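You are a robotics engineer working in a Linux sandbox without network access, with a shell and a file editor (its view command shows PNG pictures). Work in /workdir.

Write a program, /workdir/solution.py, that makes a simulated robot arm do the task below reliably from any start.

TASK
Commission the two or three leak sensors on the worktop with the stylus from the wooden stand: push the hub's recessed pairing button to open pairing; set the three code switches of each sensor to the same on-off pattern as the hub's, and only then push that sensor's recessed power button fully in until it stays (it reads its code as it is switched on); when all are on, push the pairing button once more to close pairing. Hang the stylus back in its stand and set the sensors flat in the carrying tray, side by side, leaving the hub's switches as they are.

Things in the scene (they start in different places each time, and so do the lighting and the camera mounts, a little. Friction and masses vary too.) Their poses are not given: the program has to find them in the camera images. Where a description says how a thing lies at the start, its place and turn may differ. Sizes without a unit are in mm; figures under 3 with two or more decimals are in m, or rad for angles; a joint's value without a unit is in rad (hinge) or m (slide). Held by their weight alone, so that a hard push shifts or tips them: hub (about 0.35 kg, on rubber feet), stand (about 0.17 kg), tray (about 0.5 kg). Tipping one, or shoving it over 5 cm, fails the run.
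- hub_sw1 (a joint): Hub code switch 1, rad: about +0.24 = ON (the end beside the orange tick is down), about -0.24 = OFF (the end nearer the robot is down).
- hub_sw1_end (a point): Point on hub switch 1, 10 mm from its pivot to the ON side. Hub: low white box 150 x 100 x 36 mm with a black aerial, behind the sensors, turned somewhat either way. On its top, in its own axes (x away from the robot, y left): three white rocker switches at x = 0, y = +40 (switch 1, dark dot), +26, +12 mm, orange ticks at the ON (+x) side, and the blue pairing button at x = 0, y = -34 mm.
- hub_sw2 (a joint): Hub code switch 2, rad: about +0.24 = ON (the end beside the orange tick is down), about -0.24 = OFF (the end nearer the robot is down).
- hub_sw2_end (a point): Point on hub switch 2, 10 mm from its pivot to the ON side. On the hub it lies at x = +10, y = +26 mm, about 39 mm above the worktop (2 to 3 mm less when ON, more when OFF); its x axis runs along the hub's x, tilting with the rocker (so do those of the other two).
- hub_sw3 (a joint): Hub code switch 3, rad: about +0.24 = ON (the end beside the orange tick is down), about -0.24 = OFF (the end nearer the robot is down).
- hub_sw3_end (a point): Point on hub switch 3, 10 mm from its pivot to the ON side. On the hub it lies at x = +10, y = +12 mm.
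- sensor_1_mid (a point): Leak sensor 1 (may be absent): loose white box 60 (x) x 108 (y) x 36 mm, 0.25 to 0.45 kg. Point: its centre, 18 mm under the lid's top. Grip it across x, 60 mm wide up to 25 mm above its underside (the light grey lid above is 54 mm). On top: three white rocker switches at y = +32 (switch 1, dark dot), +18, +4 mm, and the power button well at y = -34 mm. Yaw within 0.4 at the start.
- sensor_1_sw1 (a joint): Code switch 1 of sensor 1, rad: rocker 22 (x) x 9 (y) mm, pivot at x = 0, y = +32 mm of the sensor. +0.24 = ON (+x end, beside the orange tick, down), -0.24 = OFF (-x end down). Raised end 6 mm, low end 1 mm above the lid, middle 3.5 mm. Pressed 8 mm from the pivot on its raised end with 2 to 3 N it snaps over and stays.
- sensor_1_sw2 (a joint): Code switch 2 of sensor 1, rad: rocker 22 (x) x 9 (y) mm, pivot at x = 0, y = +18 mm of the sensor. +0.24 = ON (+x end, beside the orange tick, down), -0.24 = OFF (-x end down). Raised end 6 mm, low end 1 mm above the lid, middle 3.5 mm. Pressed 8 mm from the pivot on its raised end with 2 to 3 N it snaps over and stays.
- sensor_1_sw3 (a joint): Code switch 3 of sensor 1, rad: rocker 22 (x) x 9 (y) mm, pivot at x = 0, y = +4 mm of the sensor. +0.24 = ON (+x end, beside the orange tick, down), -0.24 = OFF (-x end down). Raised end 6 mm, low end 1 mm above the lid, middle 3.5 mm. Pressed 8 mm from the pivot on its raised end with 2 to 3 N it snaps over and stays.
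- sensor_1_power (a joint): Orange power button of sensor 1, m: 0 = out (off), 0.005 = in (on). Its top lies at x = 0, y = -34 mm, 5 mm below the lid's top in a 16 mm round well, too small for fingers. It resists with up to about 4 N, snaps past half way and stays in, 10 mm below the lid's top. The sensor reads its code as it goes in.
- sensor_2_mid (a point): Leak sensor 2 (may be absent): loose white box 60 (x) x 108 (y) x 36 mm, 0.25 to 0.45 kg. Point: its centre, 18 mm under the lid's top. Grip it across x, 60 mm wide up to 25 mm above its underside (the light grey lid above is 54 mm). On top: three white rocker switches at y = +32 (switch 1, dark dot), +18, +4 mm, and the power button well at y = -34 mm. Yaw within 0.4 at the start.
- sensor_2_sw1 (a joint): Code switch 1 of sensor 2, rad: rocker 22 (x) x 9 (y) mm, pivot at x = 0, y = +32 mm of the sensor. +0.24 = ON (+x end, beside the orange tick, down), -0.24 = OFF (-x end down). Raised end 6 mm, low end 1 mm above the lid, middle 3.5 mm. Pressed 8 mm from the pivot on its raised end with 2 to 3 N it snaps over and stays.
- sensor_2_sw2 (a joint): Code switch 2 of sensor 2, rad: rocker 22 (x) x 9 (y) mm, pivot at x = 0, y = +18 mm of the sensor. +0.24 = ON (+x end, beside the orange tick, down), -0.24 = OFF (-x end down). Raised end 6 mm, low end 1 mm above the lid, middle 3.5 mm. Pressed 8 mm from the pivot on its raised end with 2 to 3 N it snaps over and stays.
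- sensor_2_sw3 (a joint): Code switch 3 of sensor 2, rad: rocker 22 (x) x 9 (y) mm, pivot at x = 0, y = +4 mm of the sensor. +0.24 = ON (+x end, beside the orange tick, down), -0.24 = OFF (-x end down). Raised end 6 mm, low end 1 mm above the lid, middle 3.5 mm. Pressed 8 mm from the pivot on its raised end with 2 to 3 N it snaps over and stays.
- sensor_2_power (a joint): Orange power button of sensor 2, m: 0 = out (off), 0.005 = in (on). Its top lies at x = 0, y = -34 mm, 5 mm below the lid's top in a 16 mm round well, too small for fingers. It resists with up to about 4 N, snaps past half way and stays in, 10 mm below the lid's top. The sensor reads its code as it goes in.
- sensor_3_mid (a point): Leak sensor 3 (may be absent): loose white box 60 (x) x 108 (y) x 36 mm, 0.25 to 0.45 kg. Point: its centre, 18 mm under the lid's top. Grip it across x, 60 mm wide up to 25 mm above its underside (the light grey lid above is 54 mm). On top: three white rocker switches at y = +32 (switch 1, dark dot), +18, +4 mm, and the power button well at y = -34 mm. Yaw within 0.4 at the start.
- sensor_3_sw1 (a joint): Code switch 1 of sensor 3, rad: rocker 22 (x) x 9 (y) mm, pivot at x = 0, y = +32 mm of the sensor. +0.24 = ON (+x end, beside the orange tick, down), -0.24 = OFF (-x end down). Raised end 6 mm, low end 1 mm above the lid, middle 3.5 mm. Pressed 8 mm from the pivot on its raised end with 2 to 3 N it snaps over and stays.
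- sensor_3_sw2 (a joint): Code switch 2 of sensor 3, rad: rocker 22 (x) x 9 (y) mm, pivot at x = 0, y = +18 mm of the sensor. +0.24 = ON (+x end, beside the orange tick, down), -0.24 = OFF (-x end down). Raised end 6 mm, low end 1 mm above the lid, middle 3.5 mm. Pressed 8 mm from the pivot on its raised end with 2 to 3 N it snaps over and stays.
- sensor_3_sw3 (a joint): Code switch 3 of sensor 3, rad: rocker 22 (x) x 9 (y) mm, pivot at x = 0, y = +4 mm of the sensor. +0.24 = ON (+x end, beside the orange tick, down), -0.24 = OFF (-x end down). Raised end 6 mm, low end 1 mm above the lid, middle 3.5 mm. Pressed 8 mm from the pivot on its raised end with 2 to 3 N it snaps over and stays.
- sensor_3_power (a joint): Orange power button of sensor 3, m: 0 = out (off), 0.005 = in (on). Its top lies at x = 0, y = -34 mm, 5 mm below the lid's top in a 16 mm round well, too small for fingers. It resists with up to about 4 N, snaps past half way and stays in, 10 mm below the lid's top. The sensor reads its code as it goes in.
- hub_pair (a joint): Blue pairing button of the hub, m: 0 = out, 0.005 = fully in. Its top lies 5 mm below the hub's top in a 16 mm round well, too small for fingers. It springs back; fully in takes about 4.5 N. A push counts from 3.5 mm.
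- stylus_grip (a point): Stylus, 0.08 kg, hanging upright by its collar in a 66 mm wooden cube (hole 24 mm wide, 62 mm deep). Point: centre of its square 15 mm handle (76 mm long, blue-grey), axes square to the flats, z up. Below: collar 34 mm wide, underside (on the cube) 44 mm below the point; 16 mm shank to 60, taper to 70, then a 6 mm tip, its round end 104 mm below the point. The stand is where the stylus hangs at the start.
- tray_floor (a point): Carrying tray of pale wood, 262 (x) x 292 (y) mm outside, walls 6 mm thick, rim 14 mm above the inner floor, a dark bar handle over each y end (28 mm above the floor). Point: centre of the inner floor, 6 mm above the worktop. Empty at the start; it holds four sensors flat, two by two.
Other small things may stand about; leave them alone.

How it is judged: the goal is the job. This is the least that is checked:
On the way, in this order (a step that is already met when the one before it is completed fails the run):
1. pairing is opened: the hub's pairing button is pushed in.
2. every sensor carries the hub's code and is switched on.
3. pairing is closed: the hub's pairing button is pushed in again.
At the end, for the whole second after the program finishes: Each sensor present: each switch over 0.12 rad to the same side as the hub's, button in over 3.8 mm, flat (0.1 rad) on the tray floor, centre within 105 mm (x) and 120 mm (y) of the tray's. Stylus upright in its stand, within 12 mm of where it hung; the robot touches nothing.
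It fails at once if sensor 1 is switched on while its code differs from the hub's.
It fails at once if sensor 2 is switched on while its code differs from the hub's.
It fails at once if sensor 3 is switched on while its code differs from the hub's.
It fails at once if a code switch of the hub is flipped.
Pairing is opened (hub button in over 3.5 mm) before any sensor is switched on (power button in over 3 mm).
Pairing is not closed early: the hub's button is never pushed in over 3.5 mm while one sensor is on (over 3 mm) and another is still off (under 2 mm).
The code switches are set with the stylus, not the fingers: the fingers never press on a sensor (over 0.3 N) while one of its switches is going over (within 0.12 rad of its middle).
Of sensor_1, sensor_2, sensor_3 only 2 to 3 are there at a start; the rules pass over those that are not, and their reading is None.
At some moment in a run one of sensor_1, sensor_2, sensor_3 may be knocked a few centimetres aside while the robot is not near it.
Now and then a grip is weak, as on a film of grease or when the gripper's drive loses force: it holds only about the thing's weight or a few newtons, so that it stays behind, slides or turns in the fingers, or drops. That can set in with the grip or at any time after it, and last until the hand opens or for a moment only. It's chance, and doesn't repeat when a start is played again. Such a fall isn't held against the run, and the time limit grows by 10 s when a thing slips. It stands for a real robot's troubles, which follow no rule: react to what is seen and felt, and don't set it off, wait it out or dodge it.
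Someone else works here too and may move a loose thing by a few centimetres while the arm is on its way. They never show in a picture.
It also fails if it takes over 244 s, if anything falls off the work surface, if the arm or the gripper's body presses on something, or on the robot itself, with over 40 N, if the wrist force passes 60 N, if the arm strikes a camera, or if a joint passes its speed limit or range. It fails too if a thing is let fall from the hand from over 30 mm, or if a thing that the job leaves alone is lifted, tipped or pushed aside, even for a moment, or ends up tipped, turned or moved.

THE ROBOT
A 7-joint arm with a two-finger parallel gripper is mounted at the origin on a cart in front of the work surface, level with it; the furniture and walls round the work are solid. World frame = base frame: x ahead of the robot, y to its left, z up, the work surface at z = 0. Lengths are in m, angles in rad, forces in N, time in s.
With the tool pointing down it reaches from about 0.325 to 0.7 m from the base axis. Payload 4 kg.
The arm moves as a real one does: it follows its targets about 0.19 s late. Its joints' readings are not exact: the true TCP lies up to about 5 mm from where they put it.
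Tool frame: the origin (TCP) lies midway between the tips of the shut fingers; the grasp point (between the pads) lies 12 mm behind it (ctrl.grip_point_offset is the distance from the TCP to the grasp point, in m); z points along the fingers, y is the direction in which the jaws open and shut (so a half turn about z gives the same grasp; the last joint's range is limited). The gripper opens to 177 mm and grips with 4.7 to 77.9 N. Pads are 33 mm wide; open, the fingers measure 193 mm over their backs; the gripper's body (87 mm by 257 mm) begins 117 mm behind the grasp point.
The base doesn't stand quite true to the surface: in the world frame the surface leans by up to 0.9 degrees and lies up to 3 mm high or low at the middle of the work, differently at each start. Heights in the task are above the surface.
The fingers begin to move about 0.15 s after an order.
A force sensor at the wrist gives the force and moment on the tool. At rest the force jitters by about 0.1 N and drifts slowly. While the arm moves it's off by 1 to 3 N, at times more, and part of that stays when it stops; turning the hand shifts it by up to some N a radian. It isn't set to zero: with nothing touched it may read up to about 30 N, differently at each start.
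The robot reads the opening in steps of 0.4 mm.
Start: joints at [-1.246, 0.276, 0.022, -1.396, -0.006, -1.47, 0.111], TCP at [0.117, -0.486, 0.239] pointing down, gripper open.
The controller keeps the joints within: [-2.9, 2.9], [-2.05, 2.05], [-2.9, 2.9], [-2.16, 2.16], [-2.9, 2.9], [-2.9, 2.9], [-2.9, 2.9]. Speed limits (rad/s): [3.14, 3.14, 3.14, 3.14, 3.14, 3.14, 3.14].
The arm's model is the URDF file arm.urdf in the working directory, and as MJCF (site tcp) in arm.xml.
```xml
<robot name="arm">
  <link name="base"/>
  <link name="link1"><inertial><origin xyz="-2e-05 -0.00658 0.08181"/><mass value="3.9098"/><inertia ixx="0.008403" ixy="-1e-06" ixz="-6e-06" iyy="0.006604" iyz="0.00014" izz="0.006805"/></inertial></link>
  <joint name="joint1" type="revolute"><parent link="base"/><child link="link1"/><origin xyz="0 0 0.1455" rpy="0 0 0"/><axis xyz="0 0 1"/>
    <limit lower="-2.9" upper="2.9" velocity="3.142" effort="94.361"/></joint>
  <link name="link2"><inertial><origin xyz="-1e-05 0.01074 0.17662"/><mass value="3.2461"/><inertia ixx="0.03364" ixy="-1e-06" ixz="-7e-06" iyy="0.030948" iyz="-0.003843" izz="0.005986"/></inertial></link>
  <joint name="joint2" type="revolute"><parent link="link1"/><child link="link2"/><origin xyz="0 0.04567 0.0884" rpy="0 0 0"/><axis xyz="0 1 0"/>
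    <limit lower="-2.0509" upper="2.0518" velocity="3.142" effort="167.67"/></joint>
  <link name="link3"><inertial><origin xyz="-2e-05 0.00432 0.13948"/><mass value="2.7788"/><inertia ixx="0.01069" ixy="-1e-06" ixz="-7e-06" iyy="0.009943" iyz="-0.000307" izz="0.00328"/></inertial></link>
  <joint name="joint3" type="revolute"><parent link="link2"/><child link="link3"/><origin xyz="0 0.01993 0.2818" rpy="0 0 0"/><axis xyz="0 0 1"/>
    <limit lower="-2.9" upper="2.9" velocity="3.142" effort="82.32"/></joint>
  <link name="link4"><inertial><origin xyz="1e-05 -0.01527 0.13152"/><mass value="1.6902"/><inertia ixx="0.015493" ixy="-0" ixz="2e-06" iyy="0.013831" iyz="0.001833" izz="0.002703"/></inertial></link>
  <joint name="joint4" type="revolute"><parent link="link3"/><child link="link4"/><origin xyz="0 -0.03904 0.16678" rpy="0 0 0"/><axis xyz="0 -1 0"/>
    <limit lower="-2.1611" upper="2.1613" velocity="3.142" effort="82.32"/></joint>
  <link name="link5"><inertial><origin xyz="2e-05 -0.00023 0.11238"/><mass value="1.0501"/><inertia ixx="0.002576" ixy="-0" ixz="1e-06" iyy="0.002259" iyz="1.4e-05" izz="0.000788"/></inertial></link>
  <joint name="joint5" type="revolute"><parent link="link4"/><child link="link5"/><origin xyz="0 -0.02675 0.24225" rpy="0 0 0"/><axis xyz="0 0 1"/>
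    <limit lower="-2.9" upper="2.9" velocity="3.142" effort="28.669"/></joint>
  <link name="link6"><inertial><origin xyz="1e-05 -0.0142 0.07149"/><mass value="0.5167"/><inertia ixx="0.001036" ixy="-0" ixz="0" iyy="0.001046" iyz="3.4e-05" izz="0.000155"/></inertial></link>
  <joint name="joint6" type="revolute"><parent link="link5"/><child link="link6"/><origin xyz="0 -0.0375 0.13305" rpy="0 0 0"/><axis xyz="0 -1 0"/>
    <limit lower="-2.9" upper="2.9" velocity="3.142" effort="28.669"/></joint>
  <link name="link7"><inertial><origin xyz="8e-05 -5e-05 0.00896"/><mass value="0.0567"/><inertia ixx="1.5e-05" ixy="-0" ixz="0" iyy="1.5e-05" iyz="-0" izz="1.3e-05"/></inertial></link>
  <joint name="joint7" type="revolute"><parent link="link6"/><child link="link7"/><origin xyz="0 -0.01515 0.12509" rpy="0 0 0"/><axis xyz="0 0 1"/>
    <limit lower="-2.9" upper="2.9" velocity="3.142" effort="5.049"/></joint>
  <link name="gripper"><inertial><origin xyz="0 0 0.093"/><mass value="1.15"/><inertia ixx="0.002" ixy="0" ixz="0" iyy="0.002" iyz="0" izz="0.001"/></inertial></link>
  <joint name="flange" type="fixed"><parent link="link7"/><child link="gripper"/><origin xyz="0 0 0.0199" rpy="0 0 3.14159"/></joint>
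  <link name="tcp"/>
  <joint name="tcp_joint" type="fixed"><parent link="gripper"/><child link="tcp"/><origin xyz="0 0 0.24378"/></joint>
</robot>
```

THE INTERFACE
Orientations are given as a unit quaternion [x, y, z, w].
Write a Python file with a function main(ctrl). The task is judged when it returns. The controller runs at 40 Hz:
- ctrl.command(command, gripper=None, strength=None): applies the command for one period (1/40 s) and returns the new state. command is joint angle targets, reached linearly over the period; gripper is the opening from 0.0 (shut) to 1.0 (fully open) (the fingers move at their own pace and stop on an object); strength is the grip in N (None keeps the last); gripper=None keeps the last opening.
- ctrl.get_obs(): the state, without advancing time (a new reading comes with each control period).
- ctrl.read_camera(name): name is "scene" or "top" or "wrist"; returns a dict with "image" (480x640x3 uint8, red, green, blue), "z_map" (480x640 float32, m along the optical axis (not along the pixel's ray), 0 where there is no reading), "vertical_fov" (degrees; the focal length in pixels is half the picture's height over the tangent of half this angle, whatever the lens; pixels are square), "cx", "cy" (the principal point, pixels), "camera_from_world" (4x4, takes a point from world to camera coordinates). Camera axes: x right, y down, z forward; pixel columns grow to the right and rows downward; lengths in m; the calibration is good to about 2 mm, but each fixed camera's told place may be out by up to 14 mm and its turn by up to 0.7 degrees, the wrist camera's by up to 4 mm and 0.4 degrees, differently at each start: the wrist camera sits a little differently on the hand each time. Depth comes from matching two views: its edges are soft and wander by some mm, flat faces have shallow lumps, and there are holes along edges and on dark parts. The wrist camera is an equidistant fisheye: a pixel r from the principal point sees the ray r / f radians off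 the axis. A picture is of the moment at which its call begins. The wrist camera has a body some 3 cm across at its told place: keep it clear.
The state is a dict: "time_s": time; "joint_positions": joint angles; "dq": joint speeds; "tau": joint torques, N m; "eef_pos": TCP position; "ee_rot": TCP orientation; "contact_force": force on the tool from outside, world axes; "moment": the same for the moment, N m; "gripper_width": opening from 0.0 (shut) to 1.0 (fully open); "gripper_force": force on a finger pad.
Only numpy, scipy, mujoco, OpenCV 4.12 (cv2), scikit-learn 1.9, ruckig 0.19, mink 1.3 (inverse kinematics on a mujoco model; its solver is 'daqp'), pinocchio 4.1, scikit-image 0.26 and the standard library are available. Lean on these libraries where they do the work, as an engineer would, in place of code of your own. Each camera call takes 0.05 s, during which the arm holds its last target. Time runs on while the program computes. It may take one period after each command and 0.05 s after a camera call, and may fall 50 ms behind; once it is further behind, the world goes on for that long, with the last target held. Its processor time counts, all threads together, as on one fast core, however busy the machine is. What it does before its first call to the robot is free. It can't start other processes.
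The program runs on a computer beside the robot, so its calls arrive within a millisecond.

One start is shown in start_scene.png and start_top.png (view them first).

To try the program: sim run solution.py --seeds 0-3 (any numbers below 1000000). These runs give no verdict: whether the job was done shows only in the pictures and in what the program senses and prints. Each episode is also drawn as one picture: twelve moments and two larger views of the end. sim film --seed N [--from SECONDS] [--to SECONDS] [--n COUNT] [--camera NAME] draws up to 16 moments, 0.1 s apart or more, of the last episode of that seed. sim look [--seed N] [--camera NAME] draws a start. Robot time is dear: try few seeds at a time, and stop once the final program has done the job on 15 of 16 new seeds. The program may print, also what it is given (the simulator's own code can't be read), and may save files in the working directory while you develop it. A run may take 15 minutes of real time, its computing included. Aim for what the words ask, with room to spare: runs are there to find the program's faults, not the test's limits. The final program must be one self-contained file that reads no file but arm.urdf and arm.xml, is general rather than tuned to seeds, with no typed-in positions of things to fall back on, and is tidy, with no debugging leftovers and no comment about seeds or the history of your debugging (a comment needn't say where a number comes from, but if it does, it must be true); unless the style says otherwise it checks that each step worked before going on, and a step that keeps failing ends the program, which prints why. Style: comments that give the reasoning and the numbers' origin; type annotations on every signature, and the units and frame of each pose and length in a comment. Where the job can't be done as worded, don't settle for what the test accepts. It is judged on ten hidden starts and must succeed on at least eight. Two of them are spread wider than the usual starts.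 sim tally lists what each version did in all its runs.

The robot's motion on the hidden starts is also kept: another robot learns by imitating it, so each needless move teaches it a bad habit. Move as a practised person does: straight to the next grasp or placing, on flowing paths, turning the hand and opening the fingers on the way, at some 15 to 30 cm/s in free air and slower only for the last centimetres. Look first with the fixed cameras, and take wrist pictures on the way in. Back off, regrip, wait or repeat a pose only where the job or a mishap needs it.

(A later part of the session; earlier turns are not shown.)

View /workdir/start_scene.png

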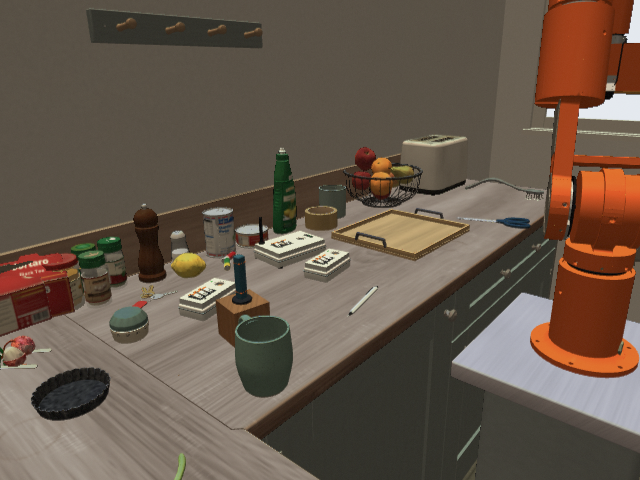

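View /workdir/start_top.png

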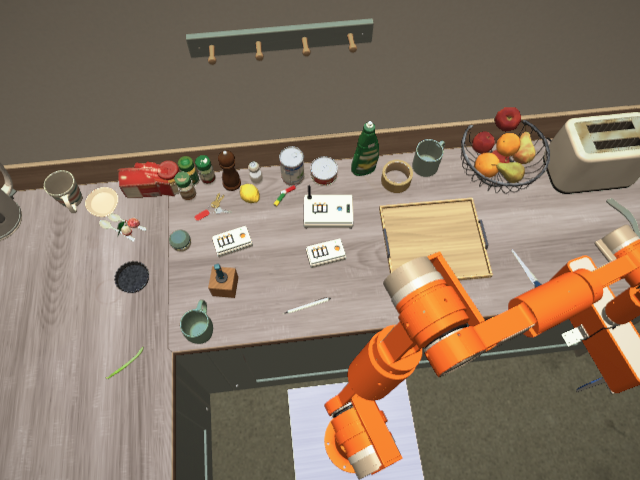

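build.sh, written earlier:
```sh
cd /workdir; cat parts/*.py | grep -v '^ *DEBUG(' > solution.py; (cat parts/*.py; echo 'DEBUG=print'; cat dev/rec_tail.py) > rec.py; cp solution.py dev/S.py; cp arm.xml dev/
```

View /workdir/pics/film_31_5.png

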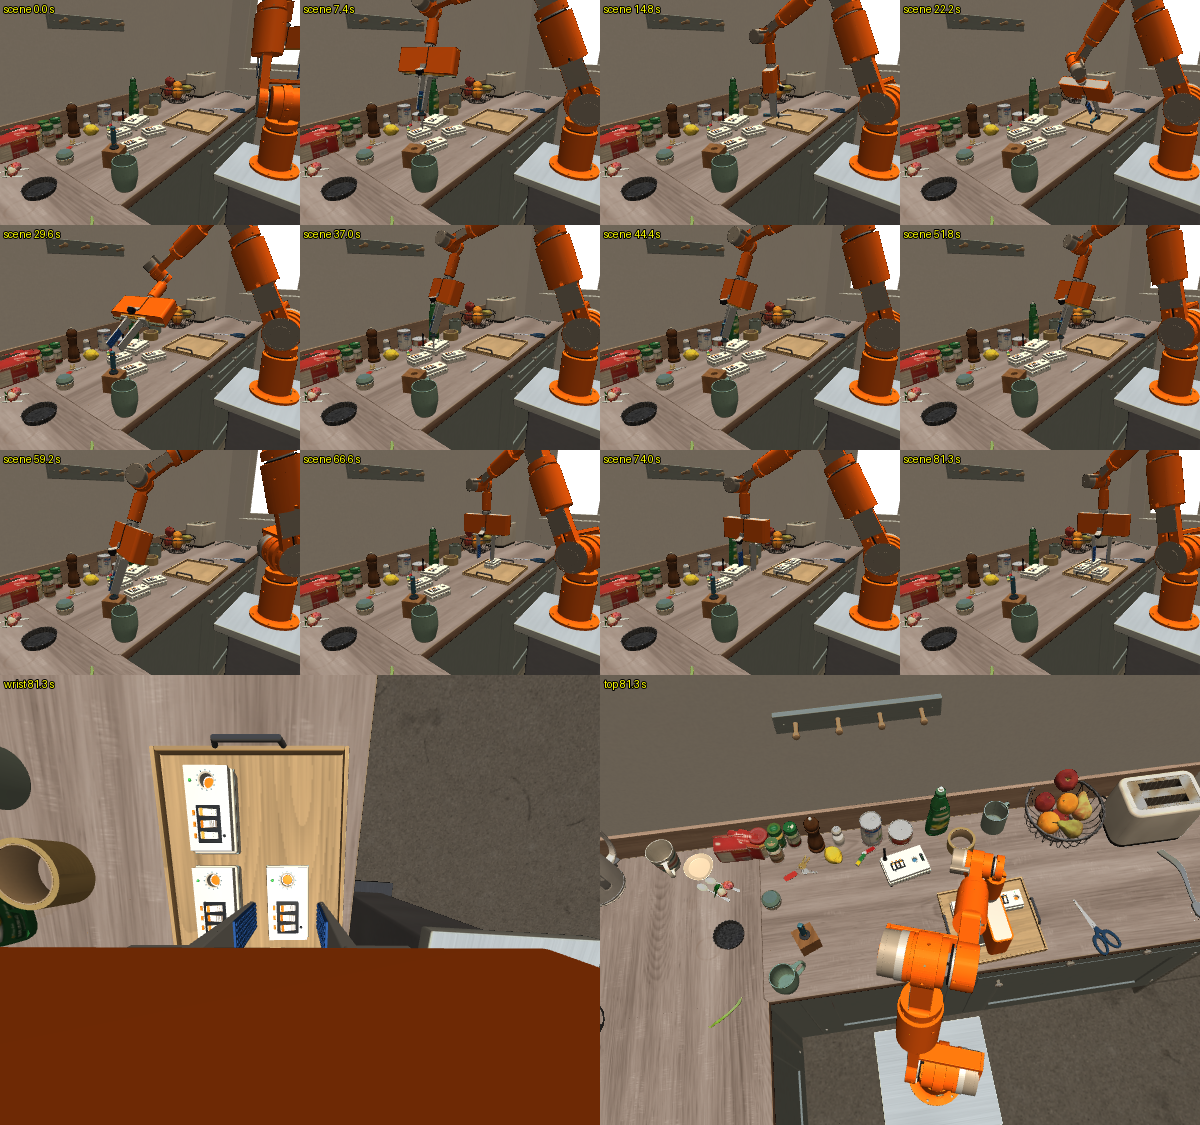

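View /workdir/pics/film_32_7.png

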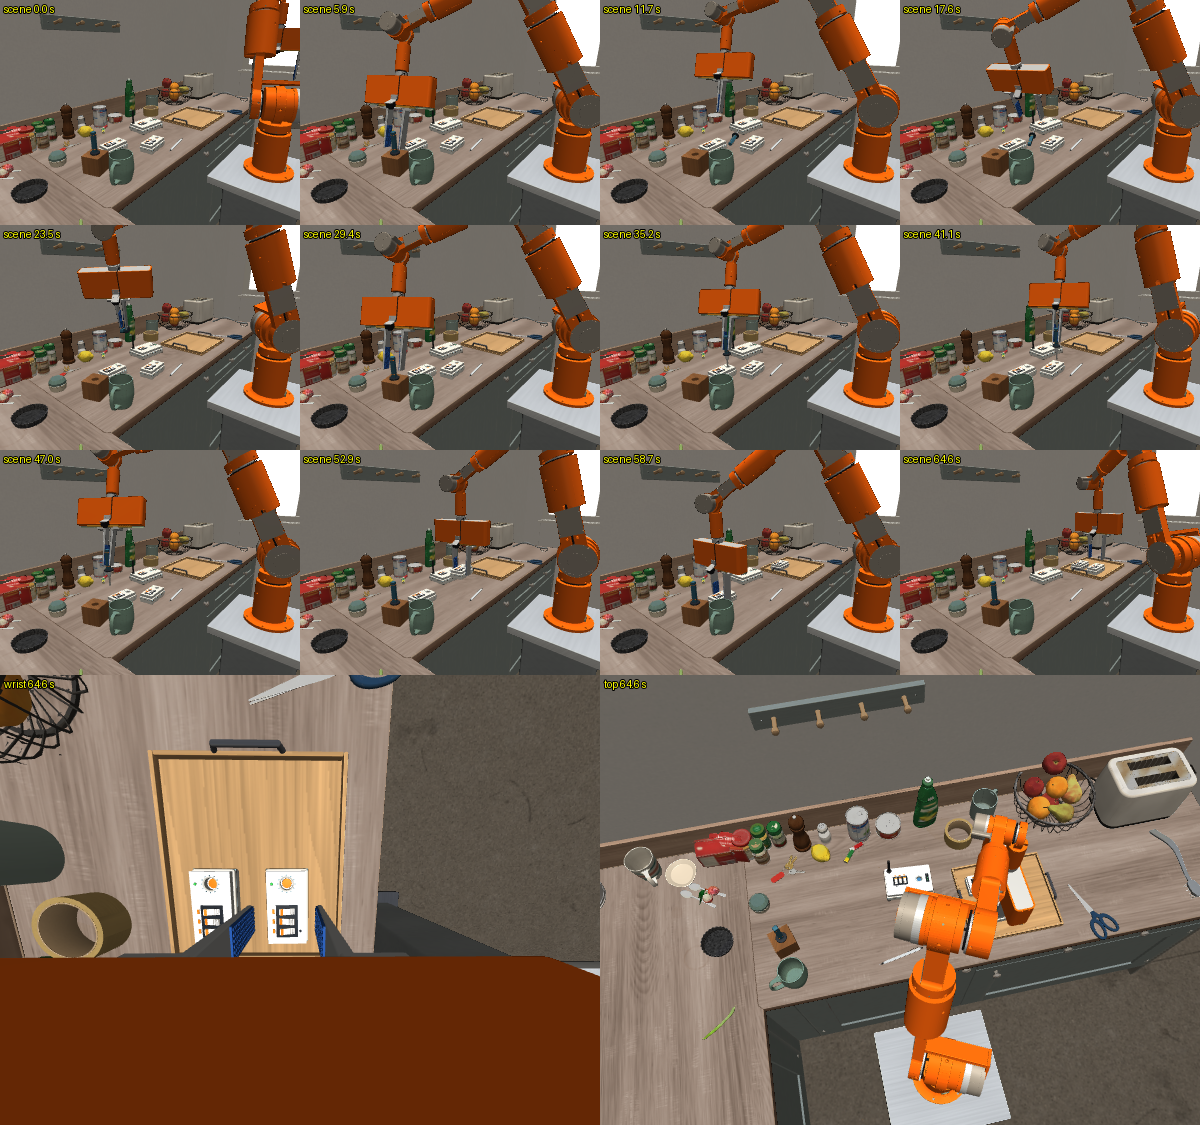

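```bash
cd /workdir && ls -t data | head -20; cat dev/rp.py; cat dev/show.py; cat dev/inj_tail.py; du -sh data
```

```bash
cd /workdir && sim tally
```

```text
r227855965
r227674413
r227371343
r227364097
r227359764
r227348602
r227066765
r227037432
r226977050
r225972393
r225951015
r225945591
r225913870
r224930697
r224659363
p1
start_1799223617264728762.pkl
start_1799223615390596712.pkl
start_1799223615241340515.pkl
start_1799223614948233586.pkl
import sys;sys.path.insert(0,'dev')
from common import glob,pickle,Ro
from S import *
import S
np.set_printoptions(precision=2,suppress=True,linewidth=170)
def tool(o): return make_frame(Ro.from_quat(o['ee_rot']).as_matrix(),o['eef_pos'])
def load(run):
    P=[pickle.load(open(f,'rb')) for f in sorted(glob.glob(f'data/{run}/[0-9]*.pkl'))]
    _,c,o=P[0];mount=np.linalg.inv(tool(o))@np.linalg.inv(c['camera_from_world'])
    err=mount_error(View(c,tool(o)@mount,tool(o)));true=mount.copy();true[:3,3]+=err
    V=[]
    for n,c,o in P:
        if n=='top': V.append((o['time_s'],level_top_view(c)));continue
        T=np.linalg.inv(c['camera_from_world'])@np.linalg.inv(mount);V.append((o['time_s'],View(c,T@true,T)))
    return V
import sys;sys.path.insert(0,'dev')
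from common import *
d='data/'+sys.argv[1];t0,t1=(float(sys.argv[2]),float(sys.argv[3])) if len(sys.argv)>2 else (0,999)
ims=[]
for f in sorted(glob.glob(d+'/[0-9]*.pkl')):
    n,c,o=pickle.load(open(f,'rb'))
    if t0<=o['time_s']<=t1:
        im=c['image'][:360,80:560,::-1].copy();cv2.putText(im,f"{f[-7:-4]} t={o['time_s']:.1f}",(0,20),0,.7,(0,255,255),2);ims.append(im)
ims=ims[:16]
while len(ims)%4: ims.append(ims[0]*0)
cv2.imwrite('m.png',np.vstack([np.hstack(ims[i:i+4]) for i in range(0,len(ims),4)]))
# ---- development fault injection: FAULTS = [(grip number, seconds after that grip, mm to open, seconds)] ----
_cmd=_Rec.command
def _command(s,q,g=None,st=None):
    if not hasattr(s,'n'): s.n=0;s.t0=0;s.was=False;s.until=-1;s.todo=list(FAULTS)
    t=s.o['time_s'];held=s.o['gripper_force']>20
    if held and not s.was and t>s.until+.6: s.n+=1;s.t0=t
    s.was=held
    for f in s.todo[:1]:
        if s.n==f[0] and t>s.t0+f[1] and held:
            s.todo.pop(0);s.until=t+f[3];s.g=s.o['gripper_width']+f[2]/177;print(f'>>> inject at {t:.2f}',s.o['eef_pos'])
    if t<s.until: g=s.g
    return _cmd(s,q,g,st)
_Rec.command=_command
2.7G	data
```

```text
version 1, dev/dump.py: 12 runs, on seeds 0-11; peak wrist force 1 N, highest fall 0 mm, largest shift of a thing to be left alone 0 mm
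version 2, dev/probe1.py: 1 runs, on seeds 2; peak wrist force 12 N, highest fall 0 mm, largest shift of a thing to be left alone 148 mm
version 3, dev/probe1.py: 1 runs, on seeds 2; peak wrist force 12 N, highest fall 0 mm, largest shift of a thing to be left alone 151 mm
version 4, rec.py: 1 runs, on seeds 2; peak wrist force 2 N, highest fall 0 mm, largest shift of a thing to be left alone 0 mm
version 5, rec.py: 1 runs, on seeds 2; peak wrist force 14 N, highest fall 0 mm, largest shift of a thing to be left alone 1 mm
version 6, rec.py: 4 runs, on seeds 0-1,3-4; peak wrist force 61 N, highest fall 0 mm, largest shift of a thing to be left alone 3 mm
version 7, rec.py: 3 runs, on seeds 0-1,4; peak wrist force 0 N, highest fall 0 mm, largest shift of a thing to be left alone 0 mm
version 8, rec.py: 3 runs, on seeds 0-1,4; peak wrist force 17 N, highest fall 0 mm, largest shift of a thing to be left alone 3 mm
version 9, rec.py: 4 runs, on seeds 4-7; peak wrist force 20 N, highest fall 0 mm, largest shift of a thing to be left alone 2 mm
version 10, inj_5.py: 1 runs, on seeds 5; peak wrist force 20 N, highest fall 60 mm, largest shift of a thing to be left alone 1 mm
version 11, inj_7.py: 1 runs, on seeds 7; peak wrist force 16 N, highest fall 30 mm, largest shift of a thing to be left alone 1 mm
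The program as it stands hasn't run.
```

```bash
cd /workdir && sh build.sh && cat > dev/t20.py <<'E'
import sys;sys.path.insert(0,'dev')
from rp import *
run=sys.argv[1];V=load(run)
log=pickle.load(open(f'data/{run}/log.pkl','rb'))
T=np.array([o['time_s'] for _,_,o in log]);W=np.array([o['gripper_width']*177 for _,_,o in log]);F=np.array([o['gripper_force'] for _,_,o in log])
load0=make_frame(np.array([[0,1,0],[1,0,0],[0,0,-1.]]),np.array([0,0,-0.027]))
for t,v in V:
    i=np.searchsorted(T,t)-1
    if not v.wrist or F[i]<20 or W[i]<40: continue
    best=None
    for R in (np.array([[0,1,0],[1,0,0],[0,0,-1.]]),np.array([[0,-1,0],[-1,0,0],[0,0,-1.]])):
        L=find_load(v,make_frame(R,np.array([0,0,-0.027])))
        if L is not None:
            print(f'{t:.1f} W={W[i]:.1f} F={F[i]:.0f}',L[:3,3]/MM,np.degrees(Ro.from_matrix(R.T@L[:3,:3]).as_rotvec()),R[0,1]);best=1
    if best is None: print(f'{t:.1f} none')
E
python dev/t20.py r227855965; python dev/t20.py r227674413
```

```bash
cd /workdir && python dev/show.py r227855965 11 21.5
```

View /workdir/m.png

```text
52.3 W=59.6 F=55 [  0.44   0.61 -27.67] [ 1.65 -0.56  0.15] -1.0
52.8 W=59.6 F=55 [  0.47   0.56 -27.72] [ 1.81 -0.54  0.13] -1.0
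53.3 W=59.6 F=55 [  0.51   0.56 -27.73] [ 1.9  -0.6   0.19] -1.0
53.7 W=59.6 F=55 [  0.42   0.62 -27.61] [ 1.66 -0.48  0.06] -1.0
54.0 W=59.6 F=55 [  0.43   0.58 -27.54] [ 1.58 -0.57  0.07] -1.0
54.6 W=59.6 F=55 [  0.5    0.62 -27.64] [ 2.01 -0.47  0.03] -1.0
59.1 W=59.6 F=55 [  0.74   0.6  -27.14] [ 1.94 -0.37  0.2 ] -1.0
59.5 W=59.6 F=55 [  0.68   0.57 -27.16] [ 1.82 -0.36  0.32] -1.0
60.0 W=59.6 F=55 [  0.69   0.63 -27.2 ] [ 1.92 -0.45  0.2 ] -1.0
60.5 W=59.6 F=55 [  0.64   0.64 -27.18] [ 1.87 -0.38  0.26] -1.0
60.9 W=59.6 F=55 [  0.59   0.55 -27.18] [ 1.89 -0.35  0.41] -1.0
61.2 W=59.6 F=55 [  0.62   0.63 -27.19] [ 2.03 -0.34  0.23] -1.0
61.9 W=59.6 F=55 [  0.52   0.46 -27.21] [ 1.7  -0.26  0.4 ] -1.0
63.0 W=59.6 F=55 [  0.59   0.39 -27.39] [1.65 0.09 0.08] -1.0
63.6 W=59.6 F=55 [  0.56   0.35 -27.35] [1.6  0.08 0.  ] -1.0
64.0 W=59.6 F=55 [  0.51   0.35 -27.28] [ 1.47  0.14 -0.08] -1.0
64.3 W=59.6 F=55 [  0.52   0.31 -27.29] [1.54 0.07 0.08] -1.0
65.2 W=59.6 F=55 [  0.39   0.38 -27.33] [ 1.42  0.04 -0.16] -1.0
69.7 W=59.6 F=55 [  0.37   0.36 -27.22] [ 1.48 -0.05  0.26] -1.0
70.2 W=59.6 F=55 [ -0.69   0.35 -23.55] [ 1.98 -0.09  0.1 ] -1.0
70.7 W=59.6 F=55 [ -0.73   0.44 -23.56] [ 2.04 -0.01 -0.31] -1.0
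71.1 W=59.6 F=55 [ -0.68   0.4  -23.67] [ 2.34  0.04 -0.01] -1.0
71.4 W=59.6 F=55 [ -0.68   0.36 -23.51] [ 1.88 -0.12  0.12] -1.0
72.1 W=59.6 F=55 [ -0.59   0.35 -23.62] [ 2.43 -0.08  0.14] -1.0
76.2 W=59.6 F=55 [  0.56   0.47 -27.22] [ 1.75 -0.16  0.23] -1.0
76.7 W=59.6 F=55 [  0.57   0.4  -27.24] [ 1.68 -0.09  0.59] -1.0
77.2 W=59.6 F=55 [  0.55   0.4  -27.35] [ 1.87 -0.17  0.57] -1.0
77.6 W=59.6 F=55 [  0.5    0.46 -27.27] [ 1.55 -0.03  0.24] -1.0
77.9 W=59.6 F=55 [  0.52   0.46 -27.32] [ 1.63 -0.1   0.16] -1.0
78.7 W=59.6 F=55 [  0.42   0.39 -27.4 ] [ 1.49 -0.09  0.46] -1.0
```

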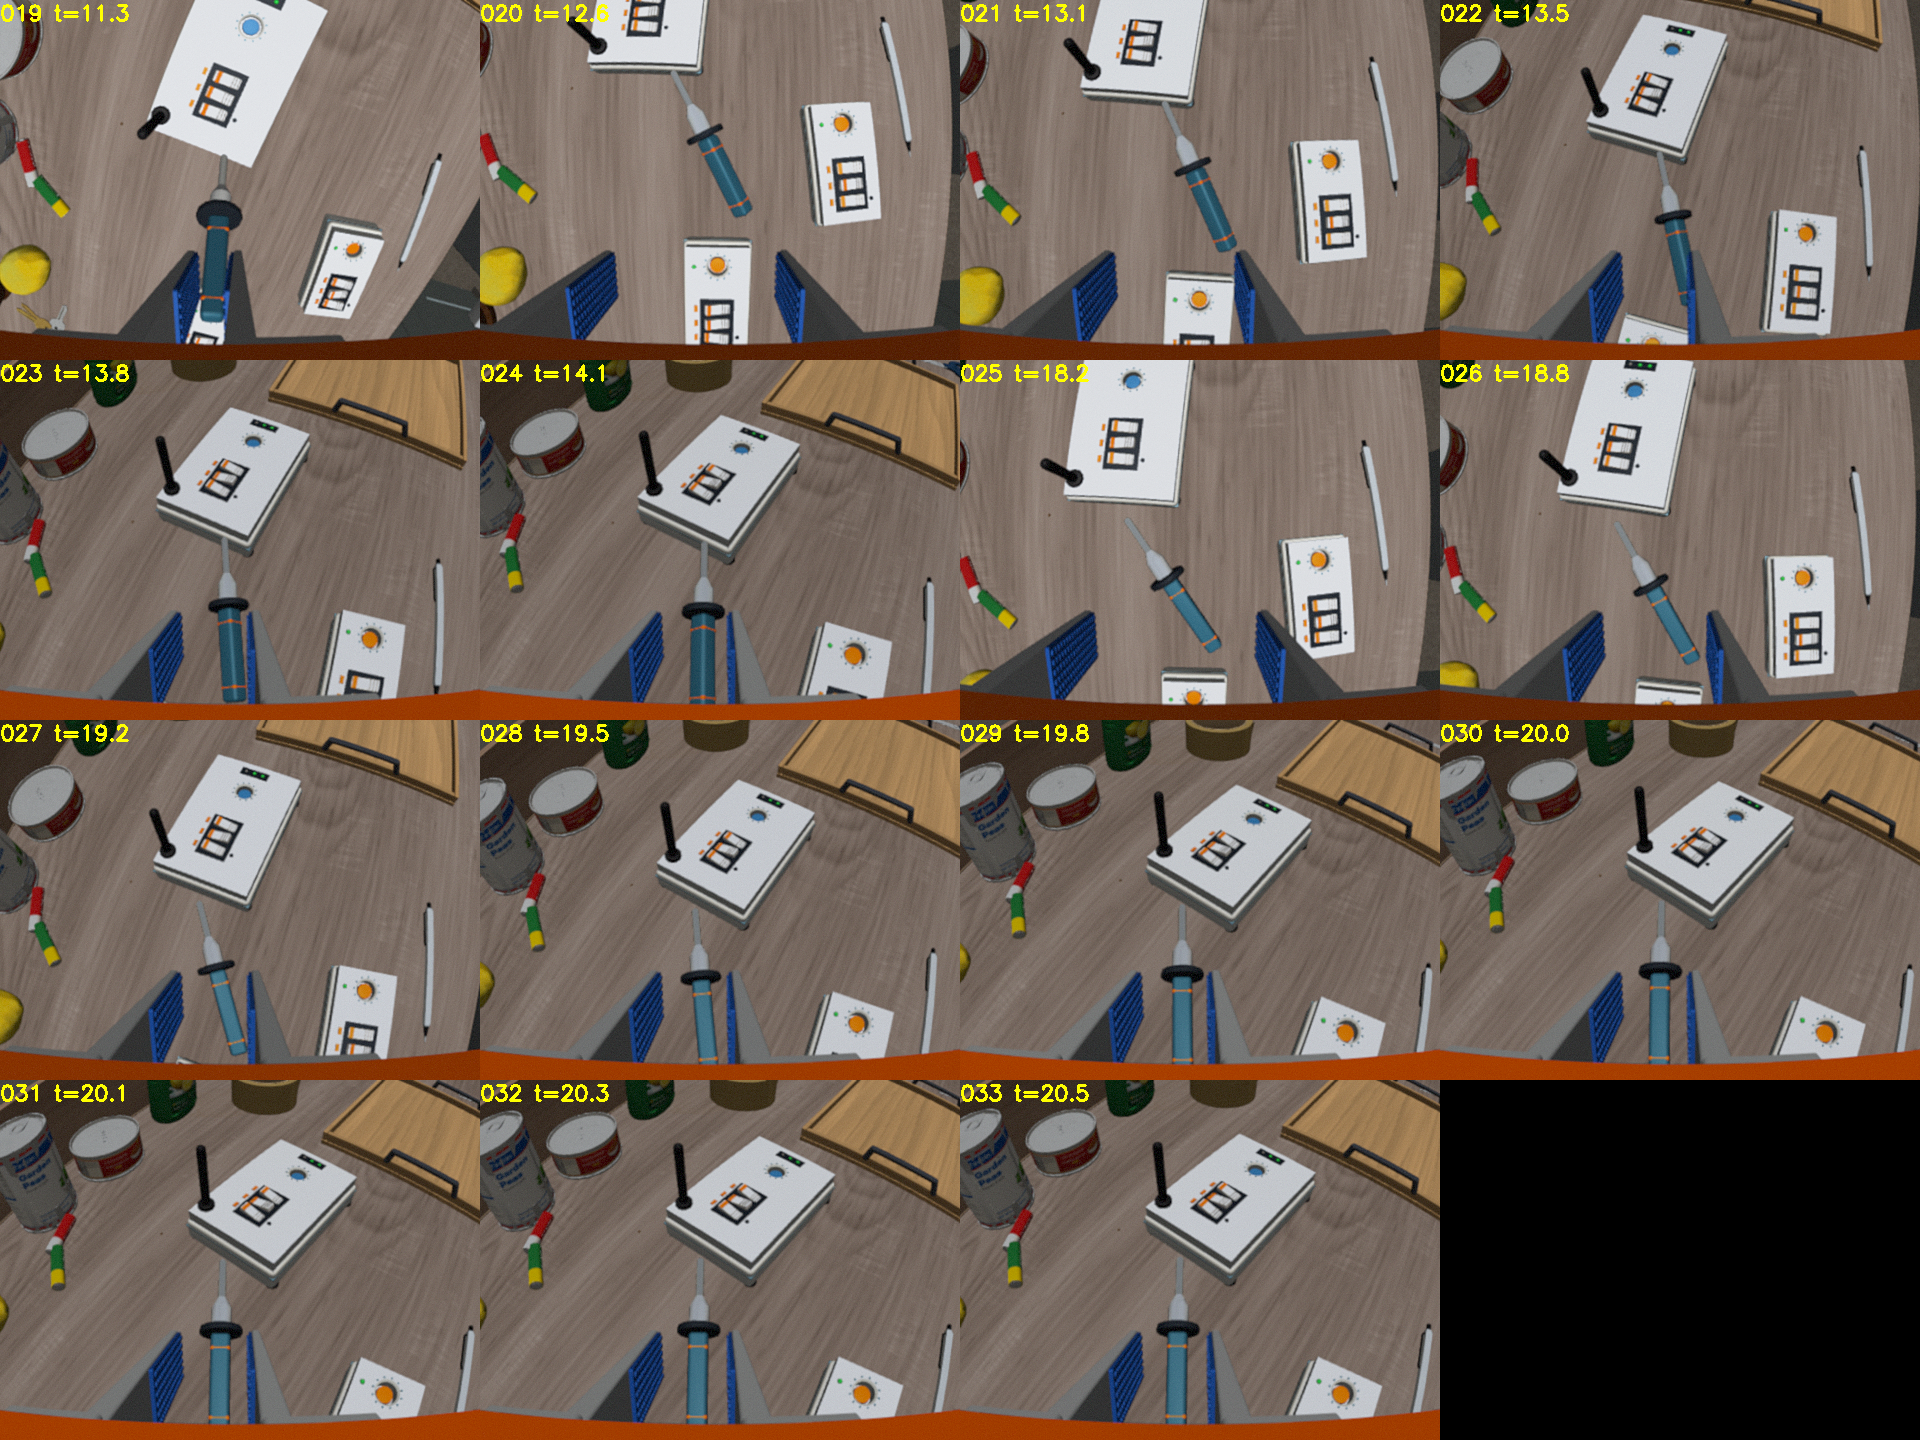

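```bash
cd /workdir && cat > dev/t21.py <<'E'
import sys;sys.path.insert(0,'dev')
from rp import *
for run,(a,b) in (('r227855965',(12,22)),('r227674413',(8,24))):
    V=load(run)
    for t,v in V:
        if a<t<b and v.wrist:
            L=find_fallen_stylus(v)
            print(f'{t:.1f}',None if L is None else (L[:3,3]/MM,L[:3,0], out_of(L,(-0.032,0,0))/MM))
    log=pickle.load(open(f'data/{run}/log.pkl','rb'))
    if run=='r227855965':
      for q,g,o in log:
        if 14.2<o['time_s']<17 or 20.6<o['time_s']<22.5:
            if int(round(o['time_s']*40))%3==0: print(f"{o['time_s']:.2f}",np.array(o['eef_pos'])/MM,f"g={g*177:.0f} w={o['gripper_width']*177:.1f} f={o['gripper_force']:.0f}",np.array(o['contact_force']))
E
python dev/t21.py
```

```text
12.6 (array([542.64, 101.28,  23.34]), array([ 0.45, -0.88,  0.13]), array([528.23, 129.57,  19.32]))
13.1 (array([542.19, 101.55,  23.25]), array([ 0.46, -0.88,  0.12]), array([527.6 , 129.77,  19.42]))
13.5 None
13.8 (array([539.61, 102.27,  22.93]), array([ 0.46, -0.89,  0.08]), array([524.96, 130.61,  20.36]))
14.1 (array([539.61, 101.05,  23.09]), array([ 0.45, -0.89,  0.08]), array([525.14, 129.49,  20.65]))
18.2 (array([553.69, 107.78,  24.25]), array([ 0.55, -0.82,  0.16]), array([536.25, 134.11,  19.13]))
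18.8 (array([553.99, 108.84,  23.81]), array([ 0.56, -0.81,  0.16]), array([536.12, 134.91,  18.77]))
19.2 (array([552.85, 108.17,  23.59]), array([ 0.55, -0.82,  0.13]), array([535.11, 134.46,  19.33]))
19.5 (array([551.58, 108.99,  22.85]), array([ 0.56, -0.82,  0.13]), array([533.54, 135.1 ,  18.72]))
19.8 (array([551.14, 108.97,  22.71]), array([ 0.56, -0.82,  0.12]), array([533.18, 135.18,  18.95]))
20.0 (array([551.38, 108.6 ,  23.18]), array([ 0.56, -0.82,  0.1 ]), array([533.39, 134.86,  19.88]))
20.1 (array([551.55, 108.96,  22.97]), array([ 0.57, -0.82,  0.09]), array([533.38, 135.14,  20.07]))
20.3 (array([552.18, 108.23,  23.33]), array([ 0.57, -0.81,  0.11]), array([533.94, 134.3 ,  19.95]))
20.5 (array([551.68, 109.06,  23.19]), array([ 0.57, -0.82,  0.1 ]), array([533.55, 135.22,  19.91]))
21.9 (array([514.4 , 166.76,  44.43]), array([-0.54,  0.84, -0.04]), array([531.53, 139.75,  45.56]))
14.26 [526.77 130.7   61.13] g=40 w=39.9 f=0 [ 1.18 -6.06  0.45]
14.33 [526.15 130.62  61.52] g=40 w=39.9 f=0 [ 1.09 -5.99  0.23]
14.41 [525.81 130.44  61.24] g=40 w=39.9 f=0 [ 1.43 -5.88  0.6 ]
14.48 [525.63 130.07  59.29] g=40 w=39.9 f=0 [ 1.08 -5.84 -0.31]
14.56 [525.49 130.    57.08] g=40 w=39.9 f=0 [ 1.44 -5.71  0.09]
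14.63 [525.09 130.14  53.45] g=40 w=39.9 f=0 [ 1.04 -5.93 -0.  ]
14.71 [525.09 130.14  49.04] g=40 w=39.9 f=0 [ 1.04 -6.25  0.5 ]
14.78 [525.09 130.05  44.31] g=40 w=39.9 f=0 [ 1.02 -5.85  0.18]
14.86 [525.06 130.    39.51] g=40 w=39.9 f=0 [ 1.67 -5.79  0.68]
14.93 [525.03 130.    34.77] g=40 w=39.9 f=0 [ 1.01 -5.64  1.03]
15.01 [524.98 129.98  30.18] g=40 w=39.9 f=0 [ 1.48 -5.89  0.13]
15.08 [524.87 129.79  26.55] g=40 w=39.9 f=0 [ 1.4  -6.01  0.29]
15.16 [524.9  129.71  24.53] g=0 w=39.9 f=0 [ 1.37 -5.8  -0.01]
15.23 [525.01 129.7   23.64] g=0 w=39.9 f=0 [ 1.21 -5.96 -0.07]
15.31 [525.07 129.7   23.26] g=0 w=35.6 f=0 [ 1.26 -5.84  0.11]
15.38 [525.1 129.7  23.1] g=0 w=23.0 f=0 [ 1.11 -5.89  0.34]
15.46 [525.61 129.8   23.46] g=0 w=10.4 f=41 [ 0.96 -4.96  5.05]
15.53 [526.   129.79  23.68] g=0 w=9.3 f=42 [-0.34 -4.9   7.4 ]
15.61 [526.07 129.82  23.67] g=40 w=9.3 f=42 [-0.57 -5.    8.27]
15.68 [526.08 129.83  23.67] g=40 w=9.3 f=42 [-0.61 -4.9   8.53]
15.76 [525.88 129.83  23.04] g=0 w=17.2 f=0 [ 1.43 -5.78 -0.45]
15.83 [525.62 129.77  22.85] g=0 w=30.9 f=0 [ 1.82 -5.62  0.15]
15.91 [525.48 129.85  22.73] g=0 w=36.6 f=0 [ 1.27 -5.63  0.43]
15.98 [525.46 129.88  22.65] g=0 w=27.3 f=0 [ 1.1  -5.9   0.32]
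16.06 [525.52 129.86  22.71] g=0 w=13.6 f=19 [ 0.02 -5.43  5.24]
16.13 [526.05 130.06  23.22] g=0 w=10.1 f=43 [ 0.65 -3.25 10.41]
16.21 [526.02 129.95  23.25] g=40 w=10.1 f=42 [ 1.07 -4.1   9.71]
16.28 [526.02 129.95  23.26] g=40 w=10.1 f=42 [ 1.02 -4.02  9.49]
16.36 [525.88 129.95  23.05] g=40 w=14.4 f=1 [ 1.91 -4.81  3.73]
16.43 [525.34 129.81  22.58] g=40 w=26.9 f=0 [ 0.97 -6.06  0.69]
16.51 [525.17 129.79  22.34] g=40 w=37.0 f=0 [ 1.03 -5.67 -0.18]
16.58 [524.73 129.52  22.3 ] g=40 w=39.5 f=0 [ 1.05 -5.74 -0.14]
16.66 [523.18 128.22  24.3 ] g=40 w=39.9 f=0 [ 1.26 -5.83 -0.45]
16.73 [522.96 127.74  31.12] g=40 w=39.9 f=0 [ 1.46 -5.89 -1.2 ]
16.81 [523.75 128.21  42.61] g=40 w=39.9 f=0 [ 1.99 -5.75 -0.43]
16.88 [524.44 128.7   57.36] g=40 w=39.9 f=0 [ 1.82 -6.22 -0.5 ]
16.96 [524.81 128.98  73.55] g=40 w=39.9 f=0 [ 1.25 -5.77  0.22]
20.63 [533.11 134.18  61.93] g=40 w=39.9 f=0 [ 0.89 -5.93  0.07]
20.71 [534.2  134.57  62.55] g=40 w=39.9 f=0 [ 0.82 -6.07  0.2 ]
20.78 [534.87 135.17  62.63] g=40 w=39.9 f=0 [ 0.95 -6.12  0.98]
20.86 [534.8  135.82  60.14] g=40 w=39.9 f=0 [ 1.45 -5.61  0.65]
20.93 [534.22 136.43  55.91] g=40 w=39.9 f=0 [ 0.96 -5.86  0.38]
21.01 [533.79 136.92  51.15] g=40 w=39.9 f=0 [ 1.31 -5.43  0.28]
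21.08 [533.54 136.82  46.35] g=40 w=39.9 f=0 [ 1.32 -5.78  0.  ]
21.16 [533.44 136.57  41.58] g=40 w=39.9 f=0 [ 1.16 -5.73  0.27]
21.23 [533.41 136.28  36.89] g=40 w=39.9 f=0 [ 1.14 -5.86  0.19]
21.31 [533.41 136.01  32.27] g=40 w=39.9 f=0 [ 1.43 -5.64 -0.18]
21.38 [533.35 135.76  27.96] g=40 w=39.9 f=0 [ 1.25 -5.63 -0.08]
21.46 [533.28 135.55  24.89] g=40 w=39.9 f=0 [ 0.96 -5.87  0.06]
21.53 [533.35 135.46  23.37] g=0 w=39.9 f=0 [ 1.05 -5.95 -0.02]
21.61 [533.43 135.45  22.72] g=0 w=39.9 f=0 [ 1.31 -5.83  0.03]
21.68 [533.48 135.44  22.46] g=0 w=32.0 f=0 [ 1.17 -5.83  0.38]
21.76 [533.49 135.45  22.34] g=0 w=18.3 f=0 [ 1.  -5.8  0.1]
21.83 [533.5  135.43  22.31] g=0 w=13.3 f=55 [ 0.86 -5.69  0.82]
21.98 [533.53 135.45  22.28] g=0 w=13.3 f=55 [ 0.94 -5.8   1.15]
22.06 [533.54 135.45  22.27] g=0 w=13.3 f=55 [ 0.76 -5.83  1.51]
22.13 [533.54 135.46  22.26] g=0 w=13.3 f=55 [ 0.75 -5.97  1.86]
22.21 [533.1  135.27  22.53] g=0 w=13.3 f=55 [ 1.6  -5.21 -1.22]
22.28 [531.44 133.9   26.7 ] g=0 w=13.3 f=55 [ 0.84 -6.95 -2.21]
22.36 [531.98 133.75  36.78] g=0 w=13.3 f=55 [ 1.38 -5.96 -1.76]
22.43 [532.8  134.04  51.11] g=0 w=13.3 f=55 [ 1.95 -6.19 -0.9 ]
9.2 None
10.4 (array([545.47, 147.26,  19.15]), array([-0.34,  0.93,  0.16]), array([556.21, 117.53,  14.18]))
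10.9 (array([545.51, 146.98,  20.28]), array([-0.34,  0.93,  0.16]), array([556.47, 117.38,  15.03]))
11.2 None
20.3 (array([ 445.54, -273.16,   21.99]), array([ 0.04, -0.99,  0.15]), array([ 444.39, -241.54,   17.24]))
20.8 (array([ 445.65, -272.61,   22.57]), array([ 0.04, -0.99,  0.15]), array([ 444.45, -241.02,   17.66]))
21.2 (array([ 445.17, -270.04,   22.45]), array([ 0.03, -0.99,  0.13]), array([ 444.09, -238.34,   18.24]))
21.5 (array([ 444.15, -271.84,   21.88]), array([ 0.04, -0.99,  0.13]), array([ 443.01, -240.12,   17.77]))
21.7 None
23.1 (array([ 440.11, -201.04,   64.71]), array([-0.05,  0.99,  0.16]), array([ 441.64, -232.58,   59.49]))
```

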